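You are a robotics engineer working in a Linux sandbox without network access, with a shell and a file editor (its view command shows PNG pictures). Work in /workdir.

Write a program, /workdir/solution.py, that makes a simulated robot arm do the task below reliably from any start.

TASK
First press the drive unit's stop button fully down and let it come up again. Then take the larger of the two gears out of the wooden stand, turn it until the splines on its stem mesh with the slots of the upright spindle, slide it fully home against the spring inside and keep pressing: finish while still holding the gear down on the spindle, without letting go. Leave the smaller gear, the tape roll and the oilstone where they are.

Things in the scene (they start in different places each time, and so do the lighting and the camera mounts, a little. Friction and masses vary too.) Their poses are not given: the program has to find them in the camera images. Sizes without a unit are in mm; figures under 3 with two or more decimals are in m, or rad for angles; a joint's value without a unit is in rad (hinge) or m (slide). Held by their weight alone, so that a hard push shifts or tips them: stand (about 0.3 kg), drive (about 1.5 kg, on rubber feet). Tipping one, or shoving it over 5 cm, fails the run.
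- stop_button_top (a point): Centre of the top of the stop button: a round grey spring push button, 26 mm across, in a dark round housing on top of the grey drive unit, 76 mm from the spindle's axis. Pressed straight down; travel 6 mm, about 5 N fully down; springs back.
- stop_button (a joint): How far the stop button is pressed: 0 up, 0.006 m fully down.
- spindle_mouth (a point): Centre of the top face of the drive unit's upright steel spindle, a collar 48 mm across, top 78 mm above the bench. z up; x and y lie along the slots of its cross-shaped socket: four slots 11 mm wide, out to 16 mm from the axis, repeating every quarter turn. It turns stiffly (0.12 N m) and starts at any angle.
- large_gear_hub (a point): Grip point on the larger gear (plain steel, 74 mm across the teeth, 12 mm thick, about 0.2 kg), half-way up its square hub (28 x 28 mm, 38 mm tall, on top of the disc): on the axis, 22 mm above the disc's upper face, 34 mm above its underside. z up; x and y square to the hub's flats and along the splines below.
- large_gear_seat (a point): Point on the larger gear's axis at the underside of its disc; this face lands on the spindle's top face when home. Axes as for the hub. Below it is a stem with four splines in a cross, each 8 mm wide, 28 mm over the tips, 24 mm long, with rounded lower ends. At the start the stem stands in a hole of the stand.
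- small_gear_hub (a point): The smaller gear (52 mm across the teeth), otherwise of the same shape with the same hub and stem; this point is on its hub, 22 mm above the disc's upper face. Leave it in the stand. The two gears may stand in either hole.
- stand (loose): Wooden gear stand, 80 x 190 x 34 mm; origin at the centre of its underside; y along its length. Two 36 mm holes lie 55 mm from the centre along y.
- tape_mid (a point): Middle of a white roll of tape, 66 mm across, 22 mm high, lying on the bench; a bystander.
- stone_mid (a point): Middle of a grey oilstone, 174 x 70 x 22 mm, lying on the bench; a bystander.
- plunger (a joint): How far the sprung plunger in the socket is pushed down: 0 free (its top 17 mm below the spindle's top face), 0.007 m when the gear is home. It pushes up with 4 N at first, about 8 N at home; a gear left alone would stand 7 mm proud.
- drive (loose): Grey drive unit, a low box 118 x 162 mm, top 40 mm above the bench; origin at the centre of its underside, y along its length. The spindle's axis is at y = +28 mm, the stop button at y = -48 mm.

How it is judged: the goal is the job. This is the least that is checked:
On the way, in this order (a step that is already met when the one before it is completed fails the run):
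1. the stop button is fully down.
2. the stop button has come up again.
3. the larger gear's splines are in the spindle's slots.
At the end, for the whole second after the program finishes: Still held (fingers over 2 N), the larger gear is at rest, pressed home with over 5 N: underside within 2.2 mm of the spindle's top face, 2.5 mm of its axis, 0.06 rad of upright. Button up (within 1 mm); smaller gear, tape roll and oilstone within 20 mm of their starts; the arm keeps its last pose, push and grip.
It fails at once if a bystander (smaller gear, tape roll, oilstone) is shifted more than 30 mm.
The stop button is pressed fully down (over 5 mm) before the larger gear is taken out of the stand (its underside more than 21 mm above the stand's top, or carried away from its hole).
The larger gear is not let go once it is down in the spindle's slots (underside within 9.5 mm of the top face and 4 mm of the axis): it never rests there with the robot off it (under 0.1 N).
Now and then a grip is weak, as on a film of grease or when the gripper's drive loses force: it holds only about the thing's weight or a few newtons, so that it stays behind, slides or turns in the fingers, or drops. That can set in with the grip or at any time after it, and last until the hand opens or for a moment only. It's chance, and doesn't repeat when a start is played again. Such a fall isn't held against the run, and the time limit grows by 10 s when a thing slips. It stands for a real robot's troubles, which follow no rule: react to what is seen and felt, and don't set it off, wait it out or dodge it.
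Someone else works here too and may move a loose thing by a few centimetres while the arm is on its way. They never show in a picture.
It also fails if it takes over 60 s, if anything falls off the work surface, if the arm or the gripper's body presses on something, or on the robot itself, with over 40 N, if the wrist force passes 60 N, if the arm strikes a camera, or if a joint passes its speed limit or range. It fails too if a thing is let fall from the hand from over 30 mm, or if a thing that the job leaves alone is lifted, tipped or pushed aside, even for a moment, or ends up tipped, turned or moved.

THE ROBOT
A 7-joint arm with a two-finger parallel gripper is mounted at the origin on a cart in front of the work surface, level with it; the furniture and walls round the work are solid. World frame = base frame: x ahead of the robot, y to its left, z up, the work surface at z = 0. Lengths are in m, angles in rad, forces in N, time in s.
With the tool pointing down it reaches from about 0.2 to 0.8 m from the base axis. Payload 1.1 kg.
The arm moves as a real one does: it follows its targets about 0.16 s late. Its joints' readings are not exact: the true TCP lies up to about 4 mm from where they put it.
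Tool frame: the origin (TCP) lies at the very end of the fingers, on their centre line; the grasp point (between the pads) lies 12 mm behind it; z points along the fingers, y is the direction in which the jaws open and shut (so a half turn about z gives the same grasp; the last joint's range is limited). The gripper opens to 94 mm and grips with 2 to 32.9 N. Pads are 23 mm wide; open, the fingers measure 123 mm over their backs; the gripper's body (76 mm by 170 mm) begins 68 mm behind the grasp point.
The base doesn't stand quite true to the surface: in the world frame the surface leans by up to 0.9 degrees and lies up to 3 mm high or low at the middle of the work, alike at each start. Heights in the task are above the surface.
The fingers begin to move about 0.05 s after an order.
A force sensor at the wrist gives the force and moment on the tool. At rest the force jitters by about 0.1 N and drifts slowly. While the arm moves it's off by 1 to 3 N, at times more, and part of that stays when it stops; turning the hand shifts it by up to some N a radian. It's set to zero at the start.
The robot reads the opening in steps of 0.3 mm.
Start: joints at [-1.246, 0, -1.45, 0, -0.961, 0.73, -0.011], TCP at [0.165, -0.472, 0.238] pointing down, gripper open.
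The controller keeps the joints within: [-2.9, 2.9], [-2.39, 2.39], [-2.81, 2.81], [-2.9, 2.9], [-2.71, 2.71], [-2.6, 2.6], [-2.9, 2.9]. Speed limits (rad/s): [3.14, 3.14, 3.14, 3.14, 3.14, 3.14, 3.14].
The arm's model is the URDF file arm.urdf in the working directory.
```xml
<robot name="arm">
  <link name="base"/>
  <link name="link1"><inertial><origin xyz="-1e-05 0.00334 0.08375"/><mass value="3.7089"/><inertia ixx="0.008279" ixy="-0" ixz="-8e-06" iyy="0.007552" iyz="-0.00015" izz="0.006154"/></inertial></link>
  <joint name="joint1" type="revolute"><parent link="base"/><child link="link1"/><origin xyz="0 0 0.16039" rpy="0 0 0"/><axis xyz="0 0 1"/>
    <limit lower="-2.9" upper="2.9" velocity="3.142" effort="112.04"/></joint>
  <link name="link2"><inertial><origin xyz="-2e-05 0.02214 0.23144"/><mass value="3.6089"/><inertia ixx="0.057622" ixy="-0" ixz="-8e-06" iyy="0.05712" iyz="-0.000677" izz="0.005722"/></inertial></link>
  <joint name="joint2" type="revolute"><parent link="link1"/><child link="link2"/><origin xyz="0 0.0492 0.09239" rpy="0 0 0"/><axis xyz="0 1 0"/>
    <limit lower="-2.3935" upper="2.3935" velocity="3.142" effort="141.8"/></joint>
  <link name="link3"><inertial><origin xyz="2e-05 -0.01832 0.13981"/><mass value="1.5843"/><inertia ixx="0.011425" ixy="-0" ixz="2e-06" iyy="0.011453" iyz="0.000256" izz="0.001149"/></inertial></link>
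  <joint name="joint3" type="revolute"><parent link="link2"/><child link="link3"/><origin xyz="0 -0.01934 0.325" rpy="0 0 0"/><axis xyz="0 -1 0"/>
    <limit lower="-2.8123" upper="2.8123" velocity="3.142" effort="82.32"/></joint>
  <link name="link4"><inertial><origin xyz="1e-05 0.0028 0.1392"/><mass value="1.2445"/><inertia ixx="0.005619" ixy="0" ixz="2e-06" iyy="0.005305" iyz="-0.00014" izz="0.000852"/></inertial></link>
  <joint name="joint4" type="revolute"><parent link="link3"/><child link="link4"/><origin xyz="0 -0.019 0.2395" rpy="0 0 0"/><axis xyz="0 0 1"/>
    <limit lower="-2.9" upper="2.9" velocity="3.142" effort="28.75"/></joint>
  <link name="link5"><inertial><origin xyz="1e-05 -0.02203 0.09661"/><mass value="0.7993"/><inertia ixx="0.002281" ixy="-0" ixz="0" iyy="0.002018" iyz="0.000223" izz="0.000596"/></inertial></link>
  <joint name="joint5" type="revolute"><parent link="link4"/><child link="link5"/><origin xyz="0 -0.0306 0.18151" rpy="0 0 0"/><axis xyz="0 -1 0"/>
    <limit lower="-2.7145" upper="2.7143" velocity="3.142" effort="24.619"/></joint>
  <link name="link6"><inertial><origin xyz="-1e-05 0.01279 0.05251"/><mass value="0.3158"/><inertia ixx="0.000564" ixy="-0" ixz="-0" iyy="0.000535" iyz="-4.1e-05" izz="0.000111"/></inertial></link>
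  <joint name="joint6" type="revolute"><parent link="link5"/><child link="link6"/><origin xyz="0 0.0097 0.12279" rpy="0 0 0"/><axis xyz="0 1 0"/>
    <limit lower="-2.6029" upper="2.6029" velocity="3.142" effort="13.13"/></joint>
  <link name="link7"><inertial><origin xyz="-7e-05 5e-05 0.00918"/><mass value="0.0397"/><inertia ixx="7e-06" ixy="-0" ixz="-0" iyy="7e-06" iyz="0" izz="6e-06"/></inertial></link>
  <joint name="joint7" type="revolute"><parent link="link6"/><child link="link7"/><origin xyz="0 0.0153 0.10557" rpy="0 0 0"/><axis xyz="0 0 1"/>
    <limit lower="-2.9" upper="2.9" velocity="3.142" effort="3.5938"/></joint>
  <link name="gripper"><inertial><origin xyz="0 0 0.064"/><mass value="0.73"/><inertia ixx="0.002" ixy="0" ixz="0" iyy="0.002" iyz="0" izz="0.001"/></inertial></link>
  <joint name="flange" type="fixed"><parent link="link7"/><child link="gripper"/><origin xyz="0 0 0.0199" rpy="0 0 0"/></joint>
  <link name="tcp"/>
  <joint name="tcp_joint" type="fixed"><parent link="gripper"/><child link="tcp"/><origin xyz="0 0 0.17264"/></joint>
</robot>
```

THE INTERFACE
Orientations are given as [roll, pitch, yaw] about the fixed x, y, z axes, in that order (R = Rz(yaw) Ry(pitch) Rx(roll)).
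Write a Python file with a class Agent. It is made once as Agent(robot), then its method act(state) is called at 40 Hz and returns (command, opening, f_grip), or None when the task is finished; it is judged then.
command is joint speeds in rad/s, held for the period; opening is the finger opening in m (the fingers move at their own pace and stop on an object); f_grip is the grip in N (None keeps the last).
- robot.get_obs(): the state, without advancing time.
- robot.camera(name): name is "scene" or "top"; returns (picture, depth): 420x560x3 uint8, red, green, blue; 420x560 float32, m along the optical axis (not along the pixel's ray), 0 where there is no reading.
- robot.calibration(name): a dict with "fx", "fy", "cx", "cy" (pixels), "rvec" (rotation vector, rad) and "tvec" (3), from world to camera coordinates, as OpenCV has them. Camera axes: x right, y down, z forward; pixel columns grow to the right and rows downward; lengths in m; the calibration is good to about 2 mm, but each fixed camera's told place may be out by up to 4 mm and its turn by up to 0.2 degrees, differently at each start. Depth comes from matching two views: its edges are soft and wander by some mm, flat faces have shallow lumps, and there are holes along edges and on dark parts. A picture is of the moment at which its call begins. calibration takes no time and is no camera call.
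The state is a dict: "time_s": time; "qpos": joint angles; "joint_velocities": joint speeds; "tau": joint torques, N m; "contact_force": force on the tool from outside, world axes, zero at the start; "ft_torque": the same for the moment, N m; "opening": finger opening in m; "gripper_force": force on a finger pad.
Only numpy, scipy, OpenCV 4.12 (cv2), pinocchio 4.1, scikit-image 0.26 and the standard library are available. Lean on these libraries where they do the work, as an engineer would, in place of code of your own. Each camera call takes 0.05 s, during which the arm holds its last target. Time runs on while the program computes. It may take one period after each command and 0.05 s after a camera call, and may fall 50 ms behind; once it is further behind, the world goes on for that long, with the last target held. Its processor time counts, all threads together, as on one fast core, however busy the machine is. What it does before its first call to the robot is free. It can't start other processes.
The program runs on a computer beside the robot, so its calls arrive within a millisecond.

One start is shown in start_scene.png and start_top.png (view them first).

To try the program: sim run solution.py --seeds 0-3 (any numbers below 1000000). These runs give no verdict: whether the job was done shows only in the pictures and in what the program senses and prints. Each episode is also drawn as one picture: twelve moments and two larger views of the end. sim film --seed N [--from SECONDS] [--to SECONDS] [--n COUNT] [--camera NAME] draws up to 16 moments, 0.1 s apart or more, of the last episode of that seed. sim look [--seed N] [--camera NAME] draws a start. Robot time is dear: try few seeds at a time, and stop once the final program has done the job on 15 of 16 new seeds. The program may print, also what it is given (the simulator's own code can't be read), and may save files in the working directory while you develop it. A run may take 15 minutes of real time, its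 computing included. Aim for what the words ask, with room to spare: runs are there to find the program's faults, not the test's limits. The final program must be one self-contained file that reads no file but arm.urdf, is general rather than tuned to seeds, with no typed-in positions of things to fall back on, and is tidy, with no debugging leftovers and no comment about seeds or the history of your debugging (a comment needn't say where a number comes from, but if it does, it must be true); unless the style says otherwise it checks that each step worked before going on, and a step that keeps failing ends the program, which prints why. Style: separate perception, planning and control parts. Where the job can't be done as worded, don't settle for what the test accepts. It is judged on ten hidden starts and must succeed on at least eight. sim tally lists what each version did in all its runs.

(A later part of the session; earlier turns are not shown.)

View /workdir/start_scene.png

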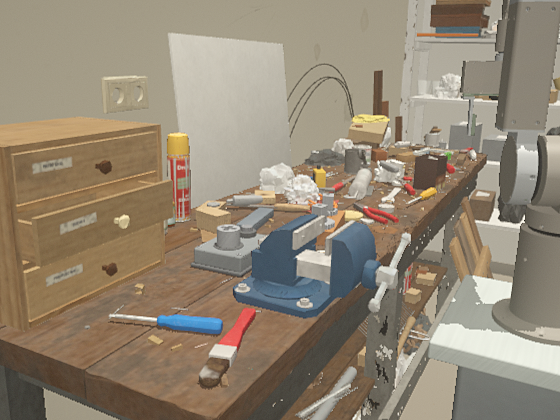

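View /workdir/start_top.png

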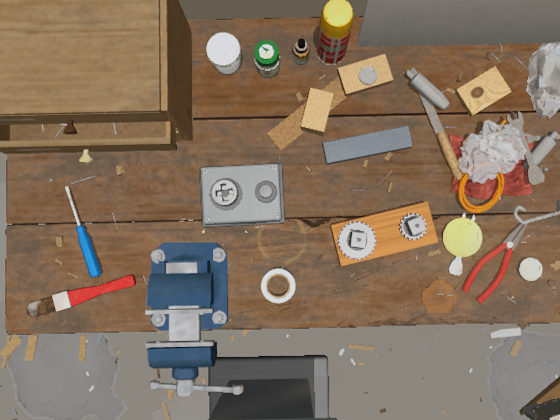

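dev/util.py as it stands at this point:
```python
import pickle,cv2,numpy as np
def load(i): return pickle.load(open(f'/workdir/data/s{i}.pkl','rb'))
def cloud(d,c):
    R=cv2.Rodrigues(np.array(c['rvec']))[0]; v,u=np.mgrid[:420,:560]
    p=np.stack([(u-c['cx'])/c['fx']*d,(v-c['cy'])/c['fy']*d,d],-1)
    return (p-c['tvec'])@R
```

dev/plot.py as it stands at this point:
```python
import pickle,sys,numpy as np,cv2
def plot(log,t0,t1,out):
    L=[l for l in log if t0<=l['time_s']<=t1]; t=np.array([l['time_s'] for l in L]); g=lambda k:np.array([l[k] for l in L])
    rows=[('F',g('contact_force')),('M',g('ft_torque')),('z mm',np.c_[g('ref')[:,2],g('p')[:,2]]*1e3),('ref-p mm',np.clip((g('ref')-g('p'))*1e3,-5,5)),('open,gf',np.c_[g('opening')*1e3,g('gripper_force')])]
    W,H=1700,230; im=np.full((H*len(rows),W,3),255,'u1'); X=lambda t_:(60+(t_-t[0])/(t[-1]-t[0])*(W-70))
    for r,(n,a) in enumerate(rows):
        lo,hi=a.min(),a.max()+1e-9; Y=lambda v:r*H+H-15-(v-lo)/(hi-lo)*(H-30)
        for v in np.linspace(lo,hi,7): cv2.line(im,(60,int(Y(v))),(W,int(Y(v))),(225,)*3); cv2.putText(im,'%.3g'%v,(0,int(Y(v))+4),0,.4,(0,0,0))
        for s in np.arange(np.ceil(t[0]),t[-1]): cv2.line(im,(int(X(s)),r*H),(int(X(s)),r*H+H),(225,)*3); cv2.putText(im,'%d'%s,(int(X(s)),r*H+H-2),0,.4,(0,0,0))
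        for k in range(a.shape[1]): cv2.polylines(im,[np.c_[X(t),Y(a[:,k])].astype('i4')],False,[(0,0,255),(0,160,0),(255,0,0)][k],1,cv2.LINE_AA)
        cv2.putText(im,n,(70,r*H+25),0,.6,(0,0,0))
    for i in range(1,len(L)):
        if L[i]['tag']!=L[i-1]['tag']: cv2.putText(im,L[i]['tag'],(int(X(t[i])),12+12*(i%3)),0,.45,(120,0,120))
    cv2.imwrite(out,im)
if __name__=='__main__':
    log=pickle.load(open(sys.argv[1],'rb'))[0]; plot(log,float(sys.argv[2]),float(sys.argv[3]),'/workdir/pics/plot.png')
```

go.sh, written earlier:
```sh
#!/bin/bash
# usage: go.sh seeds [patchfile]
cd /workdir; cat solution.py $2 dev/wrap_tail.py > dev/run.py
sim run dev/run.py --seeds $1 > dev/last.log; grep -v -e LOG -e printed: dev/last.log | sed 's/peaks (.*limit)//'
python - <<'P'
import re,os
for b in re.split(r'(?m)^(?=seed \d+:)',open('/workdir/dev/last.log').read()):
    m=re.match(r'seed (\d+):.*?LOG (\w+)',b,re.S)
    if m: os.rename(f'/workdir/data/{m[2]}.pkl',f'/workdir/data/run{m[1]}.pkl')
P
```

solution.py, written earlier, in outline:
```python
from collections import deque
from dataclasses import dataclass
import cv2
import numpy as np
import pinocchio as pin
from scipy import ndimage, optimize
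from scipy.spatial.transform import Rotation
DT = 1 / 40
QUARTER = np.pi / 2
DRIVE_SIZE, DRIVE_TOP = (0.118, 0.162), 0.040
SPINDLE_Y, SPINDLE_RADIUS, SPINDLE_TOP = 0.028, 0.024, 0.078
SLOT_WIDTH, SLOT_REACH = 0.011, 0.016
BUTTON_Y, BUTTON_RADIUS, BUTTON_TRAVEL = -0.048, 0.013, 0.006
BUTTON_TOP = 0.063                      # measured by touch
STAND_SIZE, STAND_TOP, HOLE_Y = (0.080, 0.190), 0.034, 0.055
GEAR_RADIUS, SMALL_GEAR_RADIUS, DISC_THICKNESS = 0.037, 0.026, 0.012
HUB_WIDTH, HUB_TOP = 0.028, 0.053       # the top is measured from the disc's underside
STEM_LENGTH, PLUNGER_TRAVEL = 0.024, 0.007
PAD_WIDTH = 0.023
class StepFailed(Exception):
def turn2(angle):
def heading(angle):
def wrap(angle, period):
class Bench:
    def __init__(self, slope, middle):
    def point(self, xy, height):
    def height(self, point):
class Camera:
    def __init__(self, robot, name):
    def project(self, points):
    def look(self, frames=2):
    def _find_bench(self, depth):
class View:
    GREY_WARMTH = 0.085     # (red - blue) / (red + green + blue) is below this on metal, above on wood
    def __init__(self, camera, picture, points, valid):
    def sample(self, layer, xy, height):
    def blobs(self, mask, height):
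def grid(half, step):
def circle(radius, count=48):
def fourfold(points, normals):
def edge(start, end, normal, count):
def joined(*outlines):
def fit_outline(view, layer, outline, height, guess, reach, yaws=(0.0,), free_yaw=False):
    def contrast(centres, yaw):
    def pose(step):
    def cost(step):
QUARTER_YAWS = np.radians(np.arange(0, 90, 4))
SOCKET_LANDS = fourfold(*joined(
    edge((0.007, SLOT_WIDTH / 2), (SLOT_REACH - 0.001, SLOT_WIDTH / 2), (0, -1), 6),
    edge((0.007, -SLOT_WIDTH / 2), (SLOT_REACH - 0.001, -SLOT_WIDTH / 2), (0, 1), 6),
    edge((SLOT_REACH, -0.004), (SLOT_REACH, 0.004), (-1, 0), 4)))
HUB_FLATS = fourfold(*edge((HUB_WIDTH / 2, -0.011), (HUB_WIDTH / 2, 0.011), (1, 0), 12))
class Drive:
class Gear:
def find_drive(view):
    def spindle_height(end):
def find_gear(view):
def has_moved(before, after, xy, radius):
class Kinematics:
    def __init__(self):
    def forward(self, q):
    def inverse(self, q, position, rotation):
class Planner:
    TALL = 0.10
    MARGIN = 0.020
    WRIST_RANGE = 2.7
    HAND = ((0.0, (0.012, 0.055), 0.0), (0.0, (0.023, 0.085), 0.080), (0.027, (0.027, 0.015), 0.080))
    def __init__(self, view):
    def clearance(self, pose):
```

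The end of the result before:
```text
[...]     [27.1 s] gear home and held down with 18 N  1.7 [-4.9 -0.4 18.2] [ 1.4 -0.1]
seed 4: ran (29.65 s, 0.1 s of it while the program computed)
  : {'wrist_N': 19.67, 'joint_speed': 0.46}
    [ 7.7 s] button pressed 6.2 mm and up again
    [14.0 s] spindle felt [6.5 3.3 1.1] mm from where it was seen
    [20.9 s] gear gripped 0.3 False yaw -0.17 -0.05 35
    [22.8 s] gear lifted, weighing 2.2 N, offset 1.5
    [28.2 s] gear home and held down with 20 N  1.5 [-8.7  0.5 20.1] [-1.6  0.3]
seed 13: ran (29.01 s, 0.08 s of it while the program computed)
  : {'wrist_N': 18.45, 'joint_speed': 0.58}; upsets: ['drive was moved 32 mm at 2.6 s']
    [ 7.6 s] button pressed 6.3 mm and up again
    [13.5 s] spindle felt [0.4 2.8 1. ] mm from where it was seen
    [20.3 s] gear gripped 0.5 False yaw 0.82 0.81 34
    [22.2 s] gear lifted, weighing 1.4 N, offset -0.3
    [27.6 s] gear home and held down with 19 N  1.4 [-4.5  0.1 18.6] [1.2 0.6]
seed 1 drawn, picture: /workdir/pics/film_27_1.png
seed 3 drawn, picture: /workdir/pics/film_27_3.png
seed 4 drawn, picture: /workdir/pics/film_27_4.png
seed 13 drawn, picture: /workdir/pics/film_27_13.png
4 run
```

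```bash
cd /workdir; cat > dev/audit.py <<'E'
import sys; sys.path.insert(0,'/workdir'); sys.path.insert(0,'/workdir/dev')
from util import *; from solution import *
from scipy.ndimage import median_filter
np.set_printoptions(precision=1,suppress=True,linewidth=200)
class R:
    def __init__(s,cal,p): s.c=cal; s.p=p
    def calibration(s,n): return s.c
    def camera(s,n): return s.p
def things(v):
    m=(v.grey>0)&(v.height<.11)&(v.height>-.01); o={}
    for c,y,sz in v.blobs(m&(v.height>.012),.046):
        if abs(sz-.045).max()<.007 and .42<c[0]<.62 and -.36<c[1]<-.08:
            pts,n=circle(.0035,12); o['small']=fit_outline(v,v.brightness/50,joined(HUB_FLATS,(pts,-n)),.087,c,.004,QUARTER_YAWS,True)[:2]
    for c,y,sz in v.blobs(cv2.dilate(m.astype('u1'),np.ones((3,3))),.022):
        if abs(sz-.07).max()<.008 and c[0]<.46 and abs(c[1]+.08)<.08: o['tape']=(c,0)
        if abs(sz[1]-.178)<.012 and sz[0]<.075 and c[0]>.6: o['stone']=(c,y)
    return o
for sd in sys.argv[1:]:
    log,pics,cal,_,top,_=pickle.load(open(f'/workdir/data/run{sd}.pkl','rb'))
    r=R(cal,pics[0][2]); c=Camera(r,'top'); a=things(c.look(1)); r.p=top; b=things(c.look(1))
    g=lambda k:np.array([l[k] for l in log]); t=g('time_s'); M=g('ft_torque'); F=g('contact_force'); tag=g('tag'); p=g('p')
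    dM=np.linalg.norm(M[8:]-M[:-8],axis=1); free=np.array([(tag[i:i+9]=='move').all() for i in range(len(dM))])
    i=np.nonzero(tag=='touch')[0]; tp=np.linalg.norm(F[i[-1]:i[-1]+25,:2]-F[i[0],:2],axis=1).max()
    k=np.nonzero((p[:,2]>.125))[0][-1]; ins=(np.arange(len(t))>k)&(p[:,2]>p[-1,2]+.009)
    d=F[ins]-F[k-5:k].mean(0) if ins.any() else np.zeros((1,3))
    print(sd,'free dM %.2f@%.1f touch %.1fN entry side %.1f z %.1f'%(dM[free].max(),t[8:][free][dM[free].argmax()],tp,np.linalg.norm(d[:,:2],axis=1).max(),d[:,2].max()),{k:((b[k][0]-a[k][0])*1e3,round(float(np.degrees(wrap(b[k][1]-a[k][1],QUARTER))),1)) for k in a if k in b})
E
python dev/audit.py 1 3 4 13; python dev/plot.py data/run13.pkl 0 60
```

View /workdir/pics/plot.png

```bash
cd /workdir; dev/go.sh 5-10; python dev/audit.py 5 6 7 8 9 10
```

```text
1 free dM 0.14@23.8 touch 3.8N entry side 0.7 z 0.6 {'small': (array([-0.4,  1.5]), -0.9), 'tape': (array([-1.,  0.]), 0.0), 'stone': (array([0., 0.]), 0.0)}
3 free dM 0.12@23.4 touch 3.7N entry side 0.8 z 0.2 {'small': (array([-0. ,  0.8]), 5.1), 'tape': (array([0., 0.]), 0.0), 'stone': (array([0., 0.]), 0.0)}
4 free dM 0.12@23.7 touch 3.4N entry side 5.0 z 5.1 {'small': (array([-1. ,  1.8]), -0.5), 'tape': (array([-0.,  0.]), 0.0)}
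13 free dM 0.11@22.6 touch 2.6N entry side 0.8 z 0.6 {'small': (array([-0.3,  0.9]), 3.0), 'tape': (array([0., 0.]), 0.0), 'stone': (array([ 0.1, -0.1]), 0.0)}
```

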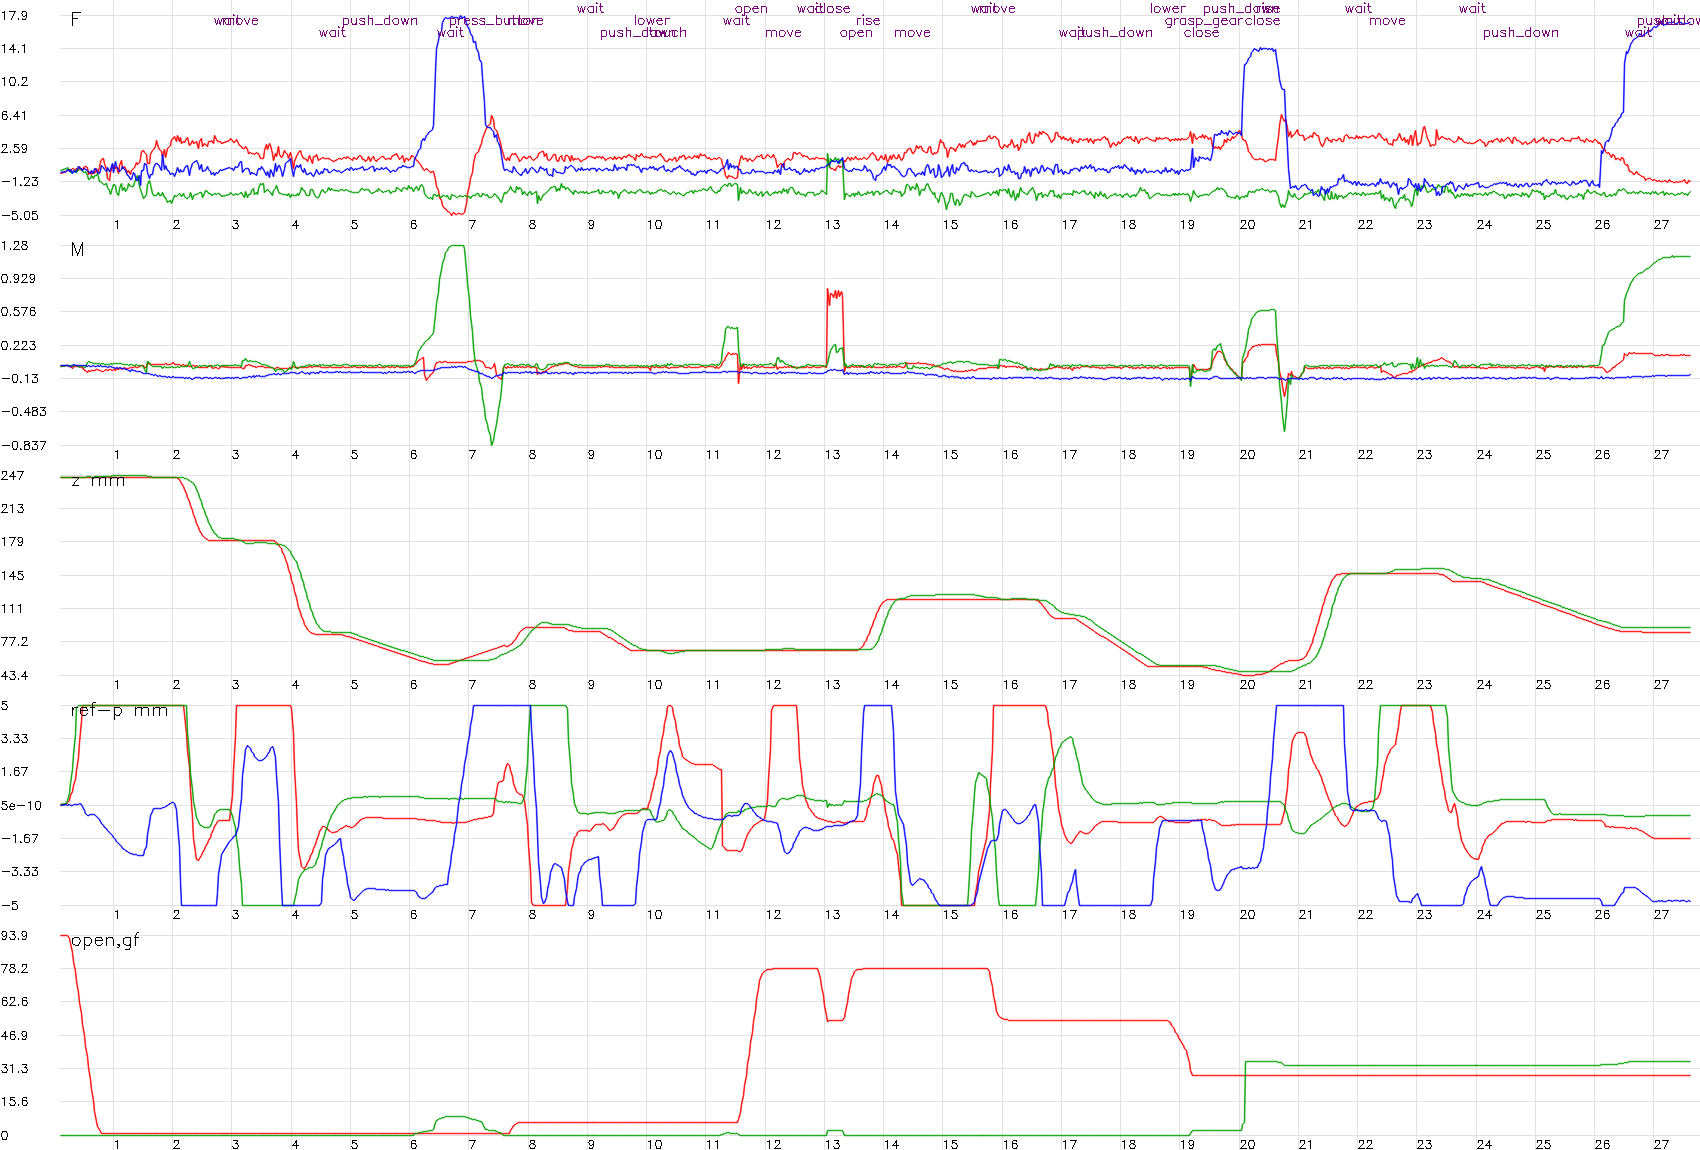

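```text
seed 5: ran (29.67 s, 0.07 s of it while the program computed)
  : {'wrist_N': 18.78, 'joint_speed': 0.63}
    [ 7.7 s] button pressed 6.3 mm and up again
    [13.8 s] spindle felt [3.  3.4 1. ] mm from where it was seen
    [20.6 s] gear gripped 0.7 False yaw 0.87 0.36 33
    [22.5 s] gear lifted, weighing 2.4 N, offset -8.9
    [28.3 s] gear home and held down with 21 N  1.3 [-4.5 -0.9 20.6] [1.9 0.5]
seed 6: ran (29.17 s, 0.07 s of it while the program computed)
  : {'wrist_N': 22.92, 'joint_speed': 0.46}
    [ 7.5 s] button pressed 6.3 mm and up again
    [13.6 s] spindle felt [1.6 4.6 1. ] mm from where it was seen
    [20.4 s] gear gripped 0.5 False yaw 0.22 0.64 35
    [22.3 s] gear lifted, weighing 1.7 N, offset 0.4
    [27.8 s] gear home and held down with 24 N  1.4 [-6.5 -0.1 23.9] [1.2 0.6]
seed 7: ran (29.31 s, 0.08 s of it while the program computed)
  : {'wrist_N': 22.5, 'joint_speed': 0.47}
    [ 7.6 s] button pressed 6.0 mm and up again
    [13.7 s] spindle felt [1.6 2.5 0.8] mm from where it was seen
    [20.5 s] gear gripped 1.0 False yaw 0.02 0.70 37
    [22.4 s] gear lifted, weighing 2.3 N, offset -2.6
    [27.9 s] gear home and held down with 23 N  1.3 [-6.6 -0.7 23.5] [1.1 0.5]
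seed 8: ran (33.72 s, 0.07 s of it while the program computed)
  : {'wrist_N': 20.36, 'joint_speed': 0.64}; upsets: ['drive was moved 16 mm at 3.7 s']
    [ 7.7 s] button pressed 6.1 mm and up again
    [ 9.2 s] the drive has been moved
    [17.7 s] spindle felt [2.4 4.4 0.7] mm from where it was seen
    [24.6 s] gear gripped 1.2 False yaw 0.86 0.71 35
    [26.5 s] gear lifted, weighing 2.1 N, offset 1.6
    [32.3 s] gear home and held down with 22 N  1.3 [-4.7 -1.2 21.8] [1.6 0.8]
seed 9: ran (32.33 s, 0.06 s of it while the program computed)
  : {'wrist_N': 19.17, 'joint_speed': 0.46}; upsets: ['drive was moved 22 mm at 3.5 s']
    [ 4.6 s] the drive has been moved
    [11.7 s] button pressed 6.4 mm and up again
    [17.4 s] spindle felt [-3.1  1.4  0.9] mm from where it was seen
    [24.0 s] gear gripped 0.9 False yaw -0.25 0.46 36
    [25.9 s] gear lifted, weighing 2.1 N, offset 0.4
    [30.9 s] gear home and held down with 20 N  1.3 [-8.6 -1.2 19.6] [-0.2 -0. ]
seed 10: ran (28.94 s, 0.07 s of it while the program computed)
  : {'wrist_N': 21.41, 'joint_speed': 0.48}
    [ 7.6 s] button pressed 6.6 mm and up again
    [13.6 s] spindle felt [1.9 1.4 0.6] mm from where it was seen
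    [20.3 s] gear gripped 1.2 False yaw 0.41 -0.16 32
    [22.2 s] gear lifted, weighing 1.8 N, offset 3.2
    [27.5 s] gear home and held down with 23 N  1.2 [-5.8 -0.3 22.7] [1.6 0.6]
seed 5 drawn, picture: /workdir/pics/film_33_5.png
seed 6 drawn, picture: /workdir/pics/film_33_6.png
seed 7 drawn, picture: /workdir/pics/film_33_7.png
seed 8 drawn, picture: /workdir/pics/film_33_8.png
seed 9 drawn, picture: /workdir/pics/film_33_9.png
seed 10 drawn, picture: /workdir/pics/film_33_10.png
6 run
5 free dM 0.15@22.9 touch 5.4N entry side 0.7 z 0.7 {'small': (array([-1.2,  2. ]), -2.0), 'tape': (array([0., 0.]), 0.0), 'stone': (array([-0.1, -0. ]), 0.1)}
6 free dM 0.13@23.9 touch 4.4N entry side 0.7 z 0.4 {'small': (array([-0.4,  1. ]), 1.0), 'tape': (array([0., 0.]), 0.0), 'stone': (array([ 0. , -0.1]), -0.0)}
7 free dM 0.14@24.0 touch 2.9N entry side 0.7 z 0.7 {'small': (array([0.1, 0.7]), -0.6), 'tape': (array([0., 0.]), 0.0), 'stone': (array([ 0.1, -0. ]), -0.1)}
8 free dM 0.16@27.5 touch 3.5N entry side 0.5 z 0.7 {'small': (array([-0.4,  0.6]), -1.7), 'tape': (array([-0., -0.]), 0.0), 'stone': (array([0., 0.]), 0.0)}
9 free dM 0.11@26.3 touch 2.9N entry side 4.0 z 1.0 {'small': (array([-0.1, -0.1]), 0.5), 'tape': (array([-0.,  0.]), 0.0), 'stone': (array([0., 0.]), 0.0)}
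10 free dM 0.14@23.6 touch 2.7N entry side 0.8 z 0.3 {'small': (array([-0.7,  1.6]), 3.4), 'tape': (array([0., 0.]), 0.0), 'stone': (array([-0.1,  0. ]), 0.0)}
```

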